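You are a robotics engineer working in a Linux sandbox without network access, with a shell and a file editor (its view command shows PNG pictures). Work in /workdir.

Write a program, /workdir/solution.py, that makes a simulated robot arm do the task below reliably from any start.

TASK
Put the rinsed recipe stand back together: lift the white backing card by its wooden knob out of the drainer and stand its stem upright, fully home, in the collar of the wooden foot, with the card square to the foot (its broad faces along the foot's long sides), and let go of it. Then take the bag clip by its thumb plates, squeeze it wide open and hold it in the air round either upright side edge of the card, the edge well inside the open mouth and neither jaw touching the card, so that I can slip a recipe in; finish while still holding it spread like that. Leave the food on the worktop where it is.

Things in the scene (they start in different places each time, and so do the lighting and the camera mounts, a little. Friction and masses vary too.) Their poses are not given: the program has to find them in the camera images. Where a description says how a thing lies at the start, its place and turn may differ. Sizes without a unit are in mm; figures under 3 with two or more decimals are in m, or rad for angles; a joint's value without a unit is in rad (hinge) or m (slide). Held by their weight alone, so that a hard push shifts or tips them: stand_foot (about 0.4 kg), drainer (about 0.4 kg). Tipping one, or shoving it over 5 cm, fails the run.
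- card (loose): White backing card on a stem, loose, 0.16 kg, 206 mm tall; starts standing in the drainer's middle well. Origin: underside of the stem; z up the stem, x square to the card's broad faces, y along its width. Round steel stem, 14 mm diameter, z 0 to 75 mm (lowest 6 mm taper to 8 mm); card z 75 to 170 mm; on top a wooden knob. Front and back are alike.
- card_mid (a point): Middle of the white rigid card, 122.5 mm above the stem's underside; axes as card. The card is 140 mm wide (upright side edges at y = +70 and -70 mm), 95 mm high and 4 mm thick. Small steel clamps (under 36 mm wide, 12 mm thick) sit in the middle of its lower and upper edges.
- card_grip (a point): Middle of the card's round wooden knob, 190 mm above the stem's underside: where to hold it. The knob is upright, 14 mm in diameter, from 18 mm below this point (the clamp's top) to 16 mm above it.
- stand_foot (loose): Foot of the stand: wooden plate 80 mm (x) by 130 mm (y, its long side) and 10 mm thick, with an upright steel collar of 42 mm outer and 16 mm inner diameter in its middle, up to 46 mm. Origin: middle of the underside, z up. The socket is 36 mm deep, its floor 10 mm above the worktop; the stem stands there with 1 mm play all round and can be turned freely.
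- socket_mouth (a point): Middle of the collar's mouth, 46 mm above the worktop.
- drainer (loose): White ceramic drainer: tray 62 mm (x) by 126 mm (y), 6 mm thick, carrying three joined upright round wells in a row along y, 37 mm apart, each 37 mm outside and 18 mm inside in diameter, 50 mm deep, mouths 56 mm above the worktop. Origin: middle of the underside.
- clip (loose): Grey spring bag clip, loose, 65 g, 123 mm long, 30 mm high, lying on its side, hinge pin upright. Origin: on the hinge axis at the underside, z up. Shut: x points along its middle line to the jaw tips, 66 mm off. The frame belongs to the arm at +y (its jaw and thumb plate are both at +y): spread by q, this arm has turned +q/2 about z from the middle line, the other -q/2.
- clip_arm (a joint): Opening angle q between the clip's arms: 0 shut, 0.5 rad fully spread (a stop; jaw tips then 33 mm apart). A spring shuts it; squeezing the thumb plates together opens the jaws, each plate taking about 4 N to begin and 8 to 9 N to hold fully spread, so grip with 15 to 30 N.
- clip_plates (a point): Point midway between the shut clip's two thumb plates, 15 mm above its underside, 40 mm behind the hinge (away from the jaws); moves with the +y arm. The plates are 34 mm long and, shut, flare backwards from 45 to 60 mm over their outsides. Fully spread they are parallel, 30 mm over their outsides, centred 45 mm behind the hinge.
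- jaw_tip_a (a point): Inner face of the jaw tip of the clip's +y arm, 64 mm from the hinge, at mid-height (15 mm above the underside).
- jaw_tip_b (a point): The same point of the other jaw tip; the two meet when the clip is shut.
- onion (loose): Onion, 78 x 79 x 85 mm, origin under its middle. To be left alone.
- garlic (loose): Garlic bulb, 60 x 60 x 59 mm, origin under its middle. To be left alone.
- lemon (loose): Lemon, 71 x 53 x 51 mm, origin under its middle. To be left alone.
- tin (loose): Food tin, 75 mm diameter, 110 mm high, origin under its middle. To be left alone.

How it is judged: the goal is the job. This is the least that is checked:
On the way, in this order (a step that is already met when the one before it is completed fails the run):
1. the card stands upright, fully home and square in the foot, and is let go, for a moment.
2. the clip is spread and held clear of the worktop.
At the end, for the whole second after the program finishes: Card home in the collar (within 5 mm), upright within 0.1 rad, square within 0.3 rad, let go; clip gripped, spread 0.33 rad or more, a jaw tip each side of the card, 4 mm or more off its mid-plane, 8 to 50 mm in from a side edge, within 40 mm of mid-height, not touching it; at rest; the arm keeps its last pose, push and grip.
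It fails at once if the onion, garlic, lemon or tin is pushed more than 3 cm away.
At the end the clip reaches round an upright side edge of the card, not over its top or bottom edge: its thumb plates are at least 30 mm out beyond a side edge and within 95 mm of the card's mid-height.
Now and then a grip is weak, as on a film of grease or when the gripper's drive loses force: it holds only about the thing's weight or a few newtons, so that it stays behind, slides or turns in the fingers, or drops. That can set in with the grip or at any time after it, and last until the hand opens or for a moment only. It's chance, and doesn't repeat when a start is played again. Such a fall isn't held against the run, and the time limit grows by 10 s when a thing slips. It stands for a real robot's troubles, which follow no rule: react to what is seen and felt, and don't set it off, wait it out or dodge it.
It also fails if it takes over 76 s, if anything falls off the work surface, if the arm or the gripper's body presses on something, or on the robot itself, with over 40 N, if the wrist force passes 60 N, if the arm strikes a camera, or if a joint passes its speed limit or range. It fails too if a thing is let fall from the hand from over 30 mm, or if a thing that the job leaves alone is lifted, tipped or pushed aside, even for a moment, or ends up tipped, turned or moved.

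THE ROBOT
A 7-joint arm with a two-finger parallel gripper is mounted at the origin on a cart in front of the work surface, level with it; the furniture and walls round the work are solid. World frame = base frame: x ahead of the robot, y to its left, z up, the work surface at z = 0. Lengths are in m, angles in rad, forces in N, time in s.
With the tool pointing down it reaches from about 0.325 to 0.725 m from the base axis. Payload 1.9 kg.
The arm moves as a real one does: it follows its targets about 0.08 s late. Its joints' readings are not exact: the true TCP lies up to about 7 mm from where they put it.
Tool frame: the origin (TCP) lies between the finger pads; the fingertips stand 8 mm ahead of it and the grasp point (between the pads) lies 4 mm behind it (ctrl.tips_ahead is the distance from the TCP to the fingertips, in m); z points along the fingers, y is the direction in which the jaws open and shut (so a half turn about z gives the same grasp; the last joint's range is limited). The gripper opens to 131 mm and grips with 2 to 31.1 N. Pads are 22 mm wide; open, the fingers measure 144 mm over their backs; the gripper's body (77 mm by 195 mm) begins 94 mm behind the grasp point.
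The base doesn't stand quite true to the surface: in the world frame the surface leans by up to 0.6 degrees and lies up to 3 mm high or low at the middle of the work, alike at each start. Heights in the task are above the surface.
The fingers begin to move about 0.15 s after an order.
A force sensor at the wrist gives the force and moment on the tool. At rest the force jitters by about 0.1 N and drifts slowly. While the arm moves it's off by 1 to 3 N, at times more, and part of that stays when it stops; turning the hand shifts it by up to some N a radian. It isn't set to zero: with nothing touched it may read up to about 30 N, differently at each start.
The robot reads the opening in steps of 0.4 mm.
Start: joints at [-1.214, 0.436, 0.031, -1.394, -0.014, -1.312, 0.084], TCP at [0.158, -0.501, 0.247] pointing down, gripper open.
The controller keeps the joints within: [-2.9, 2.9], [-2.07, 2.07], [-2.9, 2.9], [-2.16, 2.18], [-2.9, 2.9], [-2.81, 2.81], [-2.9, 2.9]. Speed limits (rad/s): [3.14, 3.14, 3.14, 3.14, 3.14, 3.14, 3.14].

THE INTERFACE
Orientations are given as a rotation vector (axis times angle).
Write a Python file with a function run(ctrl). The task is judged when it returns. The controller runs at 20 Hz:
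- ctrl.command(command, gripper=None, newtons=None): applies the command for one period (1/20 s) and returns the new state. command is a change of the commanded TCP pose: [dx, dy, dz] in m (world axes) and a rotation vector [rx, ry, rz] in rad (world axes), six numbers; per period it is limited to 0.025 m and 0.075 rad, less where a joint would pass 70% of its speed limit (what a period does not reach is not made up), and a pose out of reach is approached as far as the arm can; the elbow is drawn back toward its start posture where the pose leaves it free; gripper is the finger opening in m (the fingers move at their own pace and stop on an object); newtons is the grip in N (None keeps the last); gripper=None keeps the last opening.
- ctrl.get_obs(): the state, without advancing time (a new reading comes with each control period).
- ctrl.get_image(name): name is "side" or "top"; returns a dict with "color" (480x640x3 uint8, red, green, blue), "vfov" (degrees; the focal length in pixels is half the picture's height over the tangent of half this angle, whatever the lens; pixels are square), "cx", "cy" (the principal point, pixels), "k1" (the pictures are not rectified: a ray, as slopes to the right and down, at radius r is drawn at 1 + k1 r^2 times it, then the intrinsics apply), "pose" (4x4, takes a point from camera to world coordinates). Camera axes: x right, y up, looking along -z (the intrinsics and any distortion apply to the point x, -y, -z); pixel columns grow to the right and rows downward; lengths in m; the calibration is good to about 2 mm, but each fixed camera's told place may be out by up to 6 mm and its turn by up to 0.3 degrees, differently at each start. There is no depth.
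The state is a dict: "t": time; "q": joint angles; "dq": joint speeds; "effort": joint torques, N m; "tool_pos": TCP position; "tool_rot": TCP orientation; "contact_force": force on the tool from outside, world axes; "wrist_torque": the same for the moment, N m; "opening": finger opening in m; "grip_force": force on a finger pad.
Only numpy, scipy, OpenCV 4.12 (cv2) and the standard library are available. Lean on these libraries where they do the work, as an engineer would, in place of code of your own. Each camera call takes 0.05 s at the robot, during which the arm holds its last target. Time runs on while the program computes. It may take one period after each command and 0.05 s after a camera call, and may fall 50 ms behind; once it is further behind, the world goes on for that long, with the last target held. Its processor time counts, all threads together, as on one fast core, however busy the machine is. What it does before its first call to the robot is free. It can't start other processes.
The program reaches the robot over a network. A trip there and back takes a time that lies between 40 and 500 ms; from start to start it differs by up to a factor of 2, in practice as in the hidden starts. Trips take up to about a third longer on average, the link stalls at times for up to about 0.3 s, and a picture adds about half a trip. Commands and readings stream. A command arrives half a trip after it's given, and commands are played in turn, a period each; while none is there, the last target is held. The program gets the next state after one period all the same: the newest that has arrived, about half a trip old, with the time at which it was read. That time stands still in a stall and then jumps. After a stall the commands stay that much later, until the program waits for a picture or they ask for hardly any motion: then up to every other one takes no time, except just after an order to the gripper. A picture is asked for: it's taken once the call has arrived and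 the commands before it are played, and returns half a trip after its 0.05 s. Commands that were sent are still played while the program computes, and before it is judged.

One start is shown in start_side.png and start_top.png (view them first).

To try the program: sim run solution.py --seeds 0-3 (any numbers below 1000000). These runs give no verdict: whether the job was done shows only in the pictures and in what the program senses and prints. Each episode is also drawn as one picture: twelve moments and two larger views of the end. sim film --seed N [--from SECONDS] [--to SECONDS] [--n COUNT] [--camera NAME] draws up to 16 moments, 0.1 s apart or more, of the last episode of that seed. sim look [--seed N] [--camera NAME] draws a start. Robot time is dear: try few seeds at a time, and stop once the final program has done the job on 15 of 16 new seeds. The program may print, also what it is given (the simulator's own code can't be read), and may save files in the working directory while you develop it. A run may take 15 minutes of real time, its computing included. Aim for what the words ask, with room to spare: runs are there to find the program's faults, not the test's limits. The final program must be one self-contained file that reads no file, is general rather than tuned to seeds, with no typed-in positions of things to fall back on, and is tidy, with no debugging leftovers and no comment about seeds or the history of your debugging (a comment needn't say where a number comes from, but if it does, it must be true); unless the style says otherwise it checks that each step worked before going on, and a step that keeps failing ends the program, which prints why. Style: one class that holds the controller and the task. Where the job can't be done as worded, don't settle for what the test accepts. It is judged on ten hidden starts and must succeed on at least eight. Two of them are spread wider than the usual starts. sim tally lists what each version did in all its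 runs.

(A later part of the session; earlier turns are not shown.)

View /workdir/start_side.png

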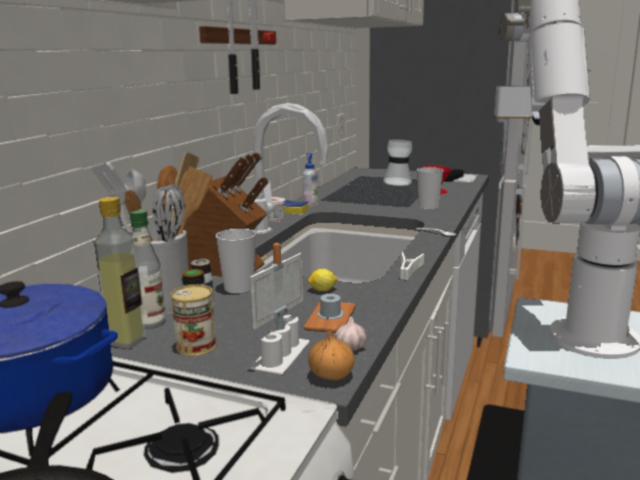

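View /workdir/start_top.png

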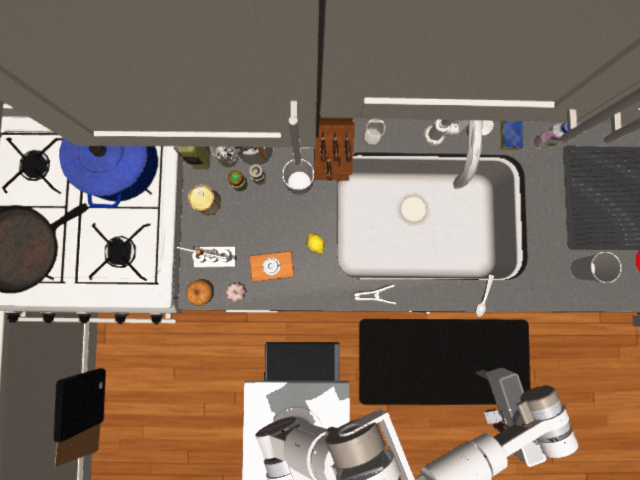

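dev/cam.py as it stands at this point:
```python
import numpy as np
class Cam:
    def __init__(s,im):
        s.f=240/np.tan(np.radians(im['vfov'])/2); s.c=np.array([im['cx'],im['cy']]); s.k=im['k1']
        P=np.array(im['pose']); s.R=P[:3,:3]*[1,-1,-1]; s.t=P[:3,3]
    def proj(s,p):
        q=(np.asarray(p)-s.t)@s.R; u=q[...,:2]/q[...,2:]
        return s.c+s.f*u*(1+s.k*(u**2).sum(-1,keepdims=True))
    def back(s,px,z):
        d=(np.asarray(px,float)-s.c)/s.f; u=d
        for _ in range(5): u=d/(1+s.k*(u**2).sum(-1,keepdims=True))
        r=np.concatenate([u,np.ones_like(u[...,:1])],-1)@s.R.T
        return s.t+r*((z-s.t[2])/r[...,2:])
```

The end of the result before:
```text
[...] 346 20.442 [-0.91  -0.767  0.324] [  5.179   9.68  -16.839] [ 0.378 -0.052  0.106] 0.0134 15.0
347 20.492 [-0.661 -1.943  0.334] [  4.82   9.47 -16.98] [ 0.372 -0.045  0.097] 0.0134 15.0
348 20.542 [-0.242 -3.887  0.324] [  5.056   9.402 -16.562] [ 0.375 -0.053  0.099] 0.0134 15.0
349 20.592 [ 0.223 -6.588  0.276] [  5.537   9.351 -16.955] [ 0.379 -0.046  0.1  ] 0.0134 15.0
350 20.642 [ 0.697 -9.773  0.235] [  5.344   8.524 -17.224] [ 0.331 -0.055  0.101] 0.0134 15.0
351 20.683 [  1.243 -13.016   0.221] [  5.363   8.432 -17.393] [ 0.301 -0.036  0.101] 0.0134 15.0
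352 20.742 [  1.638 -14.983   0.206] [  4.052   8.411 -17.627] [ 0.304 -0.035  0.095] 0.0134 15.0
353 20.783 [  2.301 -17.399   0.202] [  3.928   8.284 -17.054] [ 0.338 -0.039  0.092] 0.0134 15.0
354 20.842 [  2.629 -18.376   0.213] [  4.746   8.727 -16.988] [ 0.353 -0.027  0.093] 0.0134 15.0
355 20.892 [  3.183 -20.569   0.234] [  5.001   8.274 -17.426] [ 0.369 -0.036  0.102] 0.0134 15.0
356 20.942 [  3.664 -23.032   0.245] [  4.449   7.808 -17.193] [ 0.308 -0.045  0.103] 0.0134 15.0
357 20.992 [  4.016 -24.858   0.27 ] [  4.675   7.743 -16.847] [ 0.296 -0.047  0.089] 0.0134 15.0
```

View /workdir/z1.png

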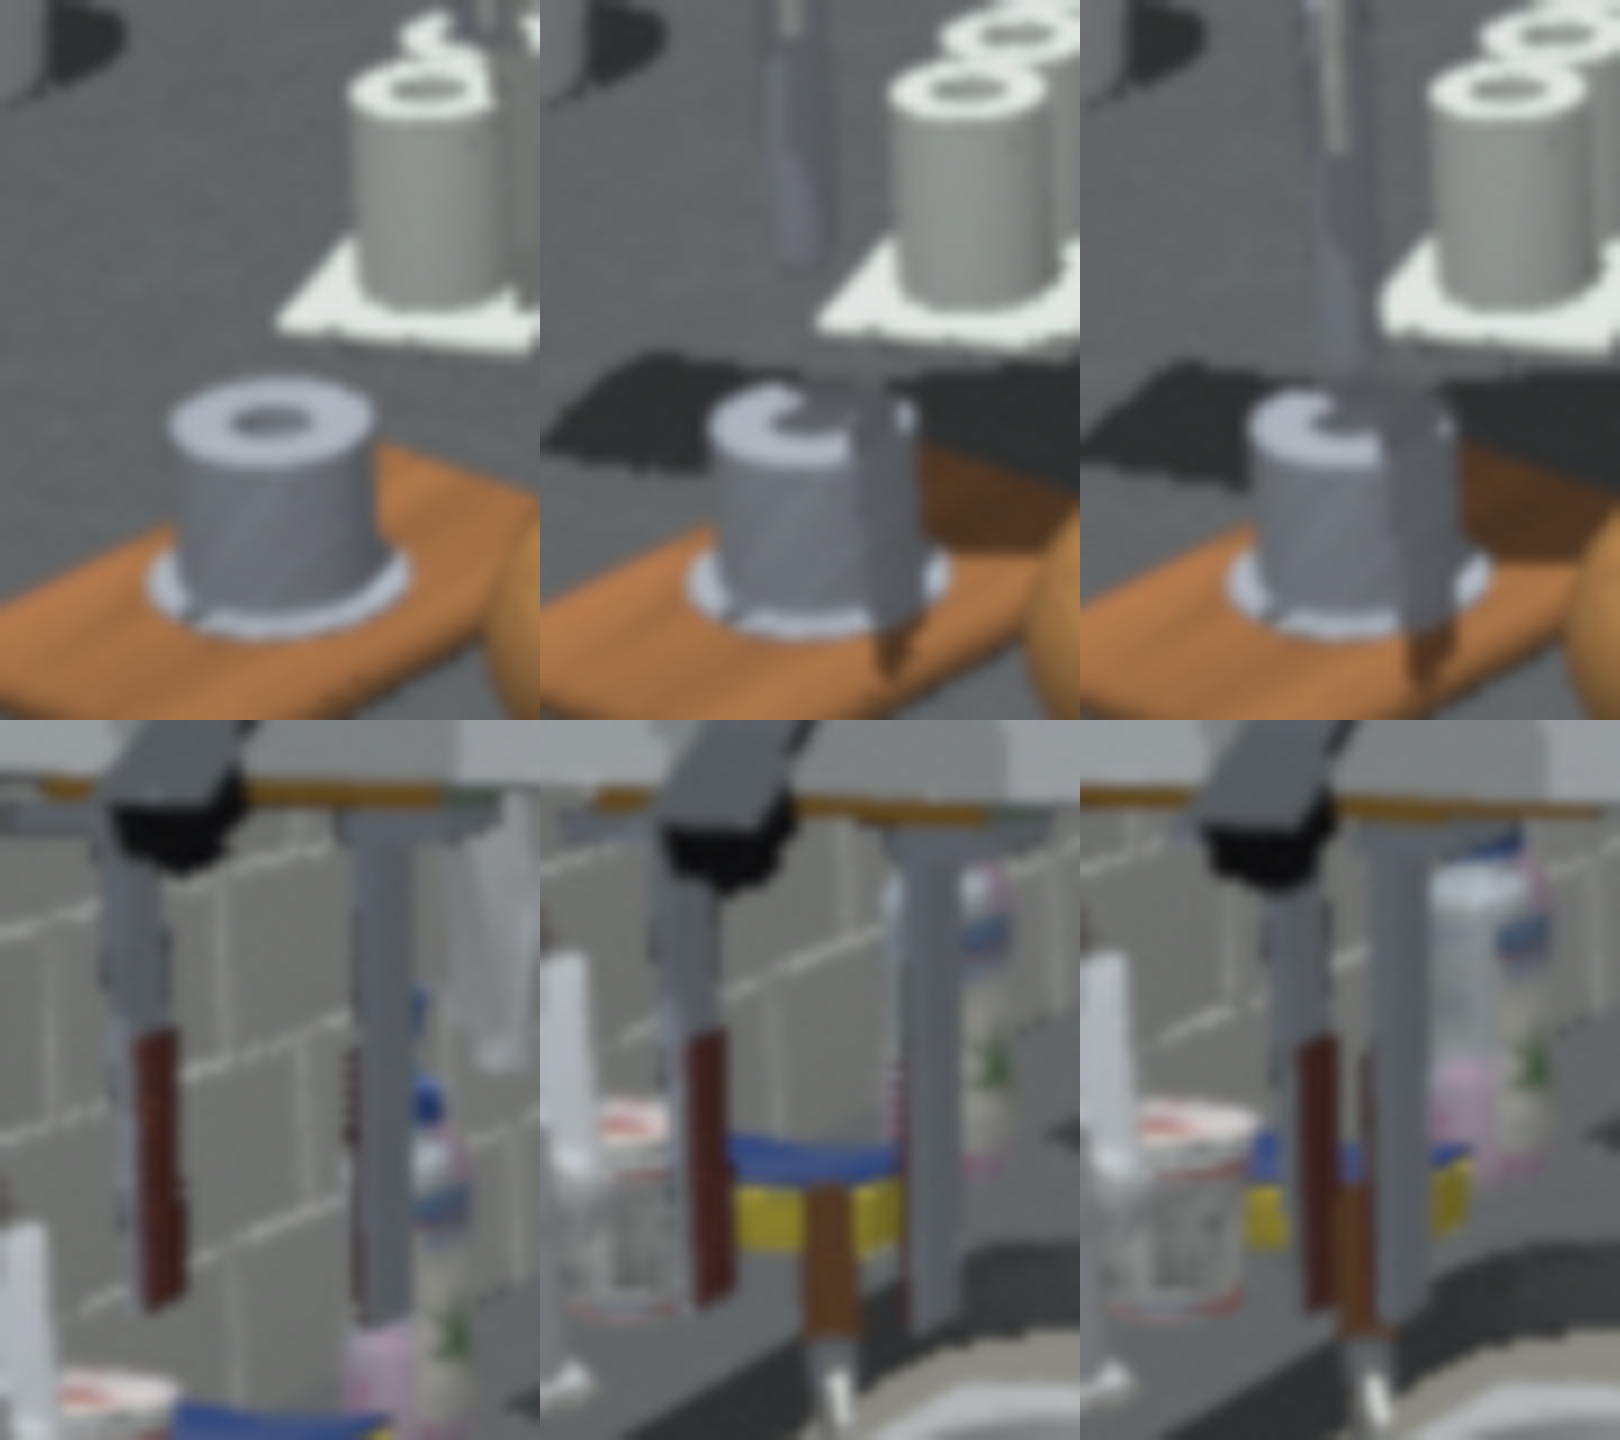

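```bash
cd /workdir; cat > dev/v3.py <<'E'
import sys,pickle,cv2; sys.path.insert(0,'dev')
from cam import *
from scipy.spatial.transform import Rotation as Rot
log,pics=pickle.load(open('data/ex1.pkl','rb'))
def rect(im,o,ex,ey,hx,hy,res):
    a,b=np.meshgrid(np.arange(-hx,hx,res),np.arange(-hy,hy,res))
    uv=Cam(im).proj(o+a[...,None]*ex+b[...,None]*ey).astype(np.float32)
    r=cv2.remap(im['color'][...,::-1],uv,None,cv2.INTER_CUBIC).copy()
    for x in np.arange(-round(hx,2),hx,.01):
        for y in np.arange(-round(hy,2),hy,.01):
            cv2.circle(r,(int(round((x+hx)/res)),int(round((y+hy)/res))),3 if abs(x)<1e-6 or abs(y)<1e-6 else 1,(0,0,255),-1)
    return r
T=[]
for i in (1,2,3,5,9):
    o=pics[i][2]; R=Rot.from_rotvec(o['tool_rot']).as_matrix()
    T.append(rect(pics[i][0],o['tool_pos']-R[:,2]*.19,R[:,0],R[:,1],.05,.12,.0003))
cv2.imwrite('z1.png',np.hstack(T))
ya=np.radians(95.5)
A=rect(pics[0][0],np.array([.40704,-.22366,.03]),np.array([np.cos(ya),np.sin(ya),0]),np.array([np.sin(ya),-np.cos(ya),0]),.08,.05,.00015)
T=[]
for i,sg in ((1,1),(4,-1),(5,-1)):
    o=pics[i][2]; R=Rot.from_rotvec(o['tool_rot']).as_matrix()
    T.append(rect(pics[i][1],o['tool_pos']+R[:,1]*sg*o['opening']/2,R[:,0],R[:,2],.03,.07,.00021)[:A.shape[0]])
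cv2.imwrite('z2.png',np.hstack([A]+T))
E
python3 dev/v3.py
```

View /workdir/z1.png

View /workdir/z2.png

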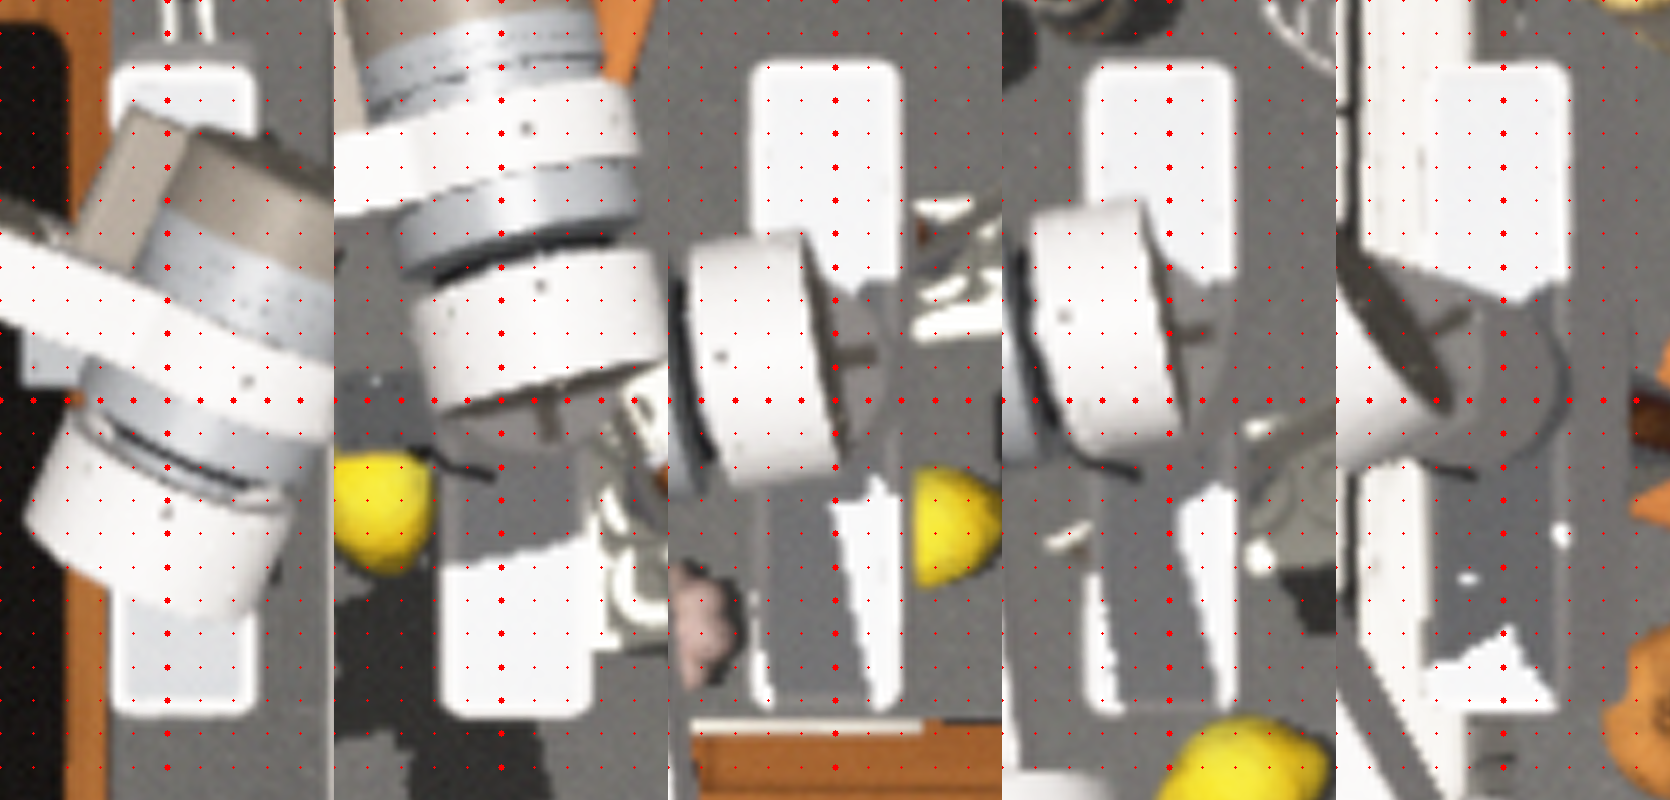

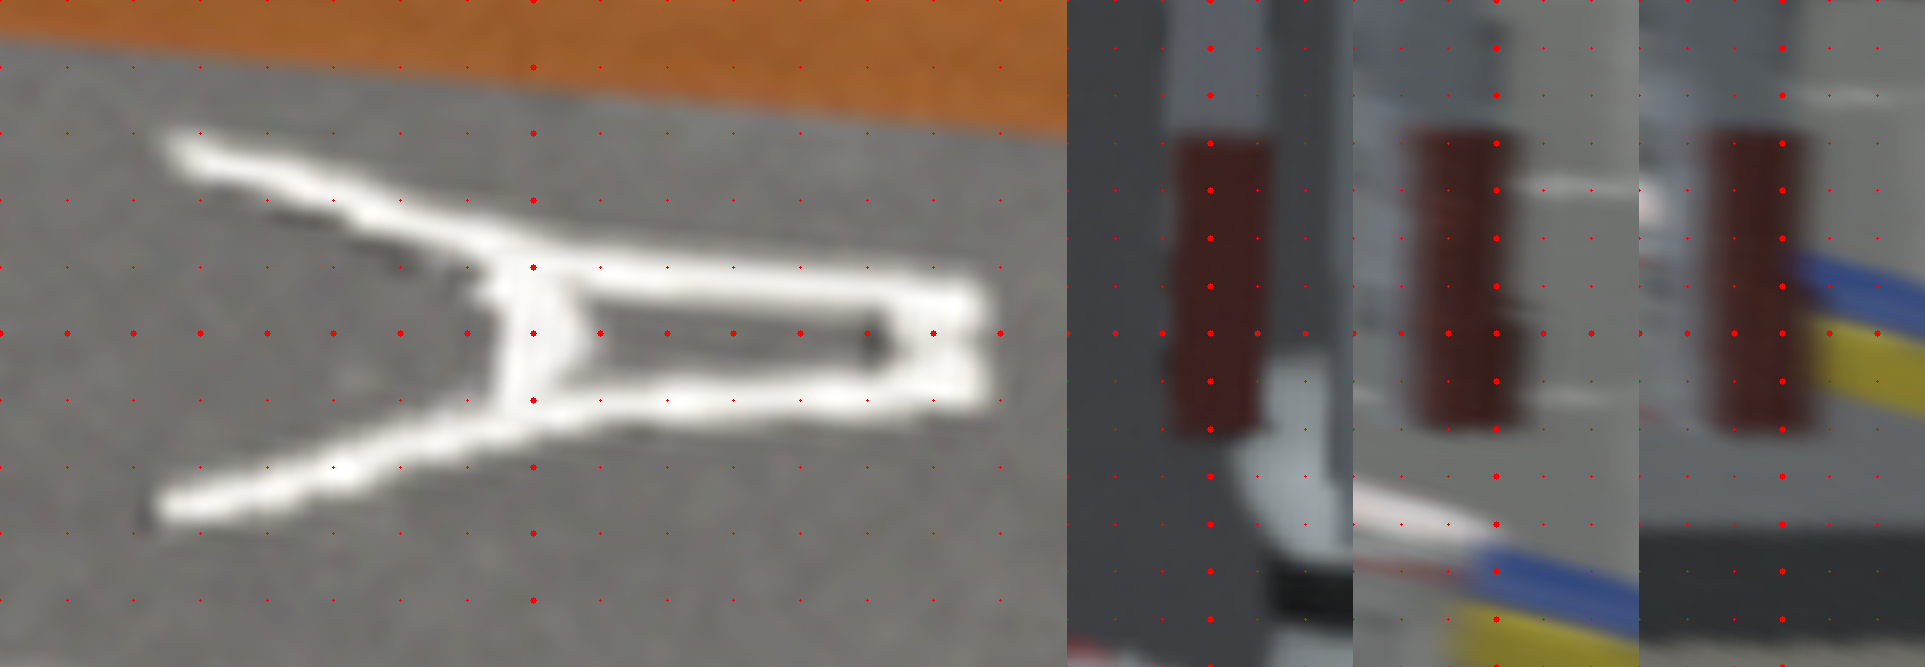

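```bash
cd /workdir; python3 - <<'E'
s=open('dev/ex1.py').read()
s=s[:s.index("    snap()\n    move")]+'''    snap()
    step(g=.06); move([.52,.13,.28],np.radians(-110),v=.5); snap()
    move([.43,-.23,.20],np.radians(-110),v=.5); snap()
    key='%06d'%int(abs(pics[0][0]['pose'][0,3])*1e9%1e6); print(key)
    pickle.dump((log,pics),open(f'/workdir/data/c{key}.pkl','wb'))
'''
open('dev/ex2.py','w').write(s)
E
sim run dev/ex2.py --seeds 1,2,10,11,12,14,18,20,23 | tee ex2.log
```

```text
seed 1: ran (7.47 s)
  peaks (forces smoothed over 0.04 s; joint_speed as a share of its limit): {'wrist_N': 0.94, 'joint_speed': 0.53}
  printed:
    t 3.4 err [-1.2 -0.6  0.3] [ 0.0003  0.0021 -0.001 ] F [ 1.23 -8.21 -3.67] [ 0.017 -0.045  0.106] q [ 0.12  0.4   0.29 -1.35 -0.11 -1.41  2.33] 0.059888
    t 5.8 err [-1.1 -0.2  0.3] [ 0.0005  0.0021 -0.0002] F [ 0.9  -8.54 -3.8 ] [-0.    -0.033  0.1  ] q [-0.41  0.4  -0.01 -1.59  0.   -1.15  1.5 ] 0.059888
    493131
seed 2: ran (7.74 s)
  peaks (forces smoothed over 0.04 s; joint_speed as a share of its limit): {'wrist_N': 0.87, 'joint_speed': 0.53}
  printed:
    t 3.5 err [-1.2 -0.6  0.3] [ 0.0003  0.0021 -0.0011] F [ -0.03  -3.49 -12.75] [-0.051 -0.175  0.051] q [ 0.12  0.4   0.3  -1.35 -0.11 -1.41  2.33] 0.059888
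    t 5.9 err [-1.1 -0.2  0.3] [ 0.0005  0.0021 -0.0002] F [ -0.3   -3.39 -12.64] [-0.06  -0.175  0.044] q [-0.41  0.4  -0.01 -1.6   0.   -1.15  1.5 ] 0.059888
    012863
seed 10: ran (7.66 s)
  peaks (forces smoothed over 0.04 s; joint_speed as a share of its limit): {'wrist_N': 3.86, 'joint_speed': 0.53}
  printed:
    t 3.4 err [-1.1 -0.9  0.4] [ 0.0001  0.002  -0.0015] F [ 2.86 15.86  9.47] [-0.018  0.223 -0.367] q [ 0.11  0.39  0.3  -1.35 -0.12 -1.41  2.33] 0.059888
    t 5.9 err [-0.8  0.2  0.5] [0.0006 0.0016 0.0008] F [ 3.11 15.85  8.78] [-0.049  0.229 -0.376] q [-0.41  0.4  -0.01 -1.6   0.   -1.15  1.5 ] 0.059888
    974654
seed 11: ran (7.23 s)
  peaks (forces smoothed over 0.04 s; joint_speed as a share of its limit): {'wrist_N': 0.88, 'joint_speed': 0.53}
  printed:
    t 3.4 err [-1.2 -0.6  0.3] [ 0.0004  0.0022 -0.001 ] F [-7.13  4.43 -5.26] [ 0.056 -0.035 -0.079] q [ 0.12  0.4   0.29 -1.35 -0.11 -1.41  2.33] 0.059888
    t 5.6 err [-1.1 -0.2  0.3] [ 0.0005  0.0022 -0.0002] F [-7.42  4.21 -5.27] [ 0.042 -0.028 -0.079] q [-0.41  0.4  -0.01 -1.59  0.   -1.15  1.5 ] 0.059888
    003403
seed 12: ran (7.52 s)
  peaks (forces smoothed over 0.04 s; joint_speed as a share of its limit): {'wrist_N': 0.87, 'joint_speed': 0.53}
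  printed:
    t 3.4 err [-1.2 -0.6  0.3] [ 0.0003  0.0022 -0.0009] F [ 3.15 11.81 -2.86] [-0.44   0.237  0.422] q [ 0.11  0.39  0.3  -1.35 -0.12 -1.41  2.33] 0.059888
    t 5.8 err [-1.1 -0.2  0.3] [ 0.0005  0.0021 -0.0002] F [ 3.43 11.88 -2.98] [-0.456  0.245  0.427] q [-0.41  0.4  -0.01 -1.59  0.   -1.15  1.5 ] 0.059888
    946015
seed 14: ran (7.63 s)
  peaks (forces smoothed over 0.04 s; joint_speed as a share of its limit): {'wrist_N': 0.94, 'joint_speed': 0.53}
  printed:
    t 3.5 err [-1.2 -0.6  0.3] [ 0.0003  0.0021 -0.001 ] F [ 6.08  4.73 -2.47] [-0.034  0.098  0.1  ] q [ 0.12  0.4   0.29 -1.35 -0.11 -1.41  2.33] 0.059888
    t 5.8 err [-1.1 -0.2  0.3] [ 0.0005  0.0021 -0.0002] F [ 5.98  4.36 -2.75] [-0.025  0.123  0.093] q [-0.41  0.4  -0.01 -1.59  0.   -1.15  1.5 ] 0.059888
    831777
seed 18: ran (7.96 s)
  peaks (forces smoothed over 0.04 s; joint_speed as a share of its limit): {'wrist_N': 3.25, 'joint_speed': 0.53}
  printed:
    t 3.5 err [-1.2 -1.4  0.5] [-0.0004  0.0018 -0.0023] F [-4.92 -8.3   0.73] [ 0.004 -0.011 -0.216] q [ 0.1   0.39  0.32 -1.36 -0.12 -1.41  2.34] 0.059888
    t 6.1 err [-1.  -0.2  0.3] [ 0.0004  0.002  -0.0002] F [-5.31 -8.58  0.68] [-0.004 -0.006 -0.221] q [-0.41  0.4  -0.01 -1.59  0.   -1.15  1.5 ] 0.059888
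    809605
seed 20: ran (7.46 s)
  peaks (forces smoothed over 0.04 s; joint_speed as a share of its limit): {'wrist_N': 3.68, 'joint_speed': 0.53}
  printed:
    t 3.4 err [-1.2 -0.9  0.4] [ 0.      0.002  -0.0015] F [10.48 -2.1   2.45] [ 0.011 -0.068 -0.108] q [ 0.11  0.39  0.3  -1.35 -0.12 -1.41  2.33] 0.059888
    t 5.8 err [-1.1 -0.2  0.3] [ 0.0005  0.0021 -0.0002] F [10.12 -2.02  1.91] [ 0.001 -0.082 -0.109] q [-0.41  0.4  -0.01 -1.59  0.   -1.15  1.5 ] 0.059888
    336289
seed 23: ran (7.23 s)
  peaks (forces smoothed over 0.04 s; joint_speed as a share of its limit): {'wrist_N': 0.87, 'joint_speed': 0.53}
  printed:
    t 3.4 err [-1.2 -0.6  0.3] [ 0.0004  0.0022 -0.001 ] F [-12.     7.95  -1.01] [-0.021 -0.013  0.074] q [ 0.12  0.4   0.29 -1.35 -0.11 -1.41  2.33] 0.059888
    t 5.6 err [-1.1 -0.2  0.3] [ 0.0005  0.0021 -0.0002] F [-12.75   8.    -1.7 ] [-0.007 -0.008  0.07 ] q [-0.41  0.4  -0.01 -1.59  0.   -1.15  1.5 ] 0.059888
    228538
seed 1 drawn, picture: /workdir/pics/film_12_1.png
seed 2 drawn, picture: /workdir/pics/film_12_2.png
seed 10 drawn, picture: /workdir/pics/film_12_10.png
seed 11 drawn, picture: /workdir/pics/film_12_11.png
seed 12 drawn, picture: /workdir/pics/film_12_12.png
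seed 14 drawn, picture: /workdir/pics/film_12_14.png
seed 18 drawn, picture: /workdir/pics/film_12_18.png
seed 20 drawn, picture: /workdir/pics/film_12_20.png
seed 23 drawn, picture: /workdir/pics/film_12_23.png
9 run
```

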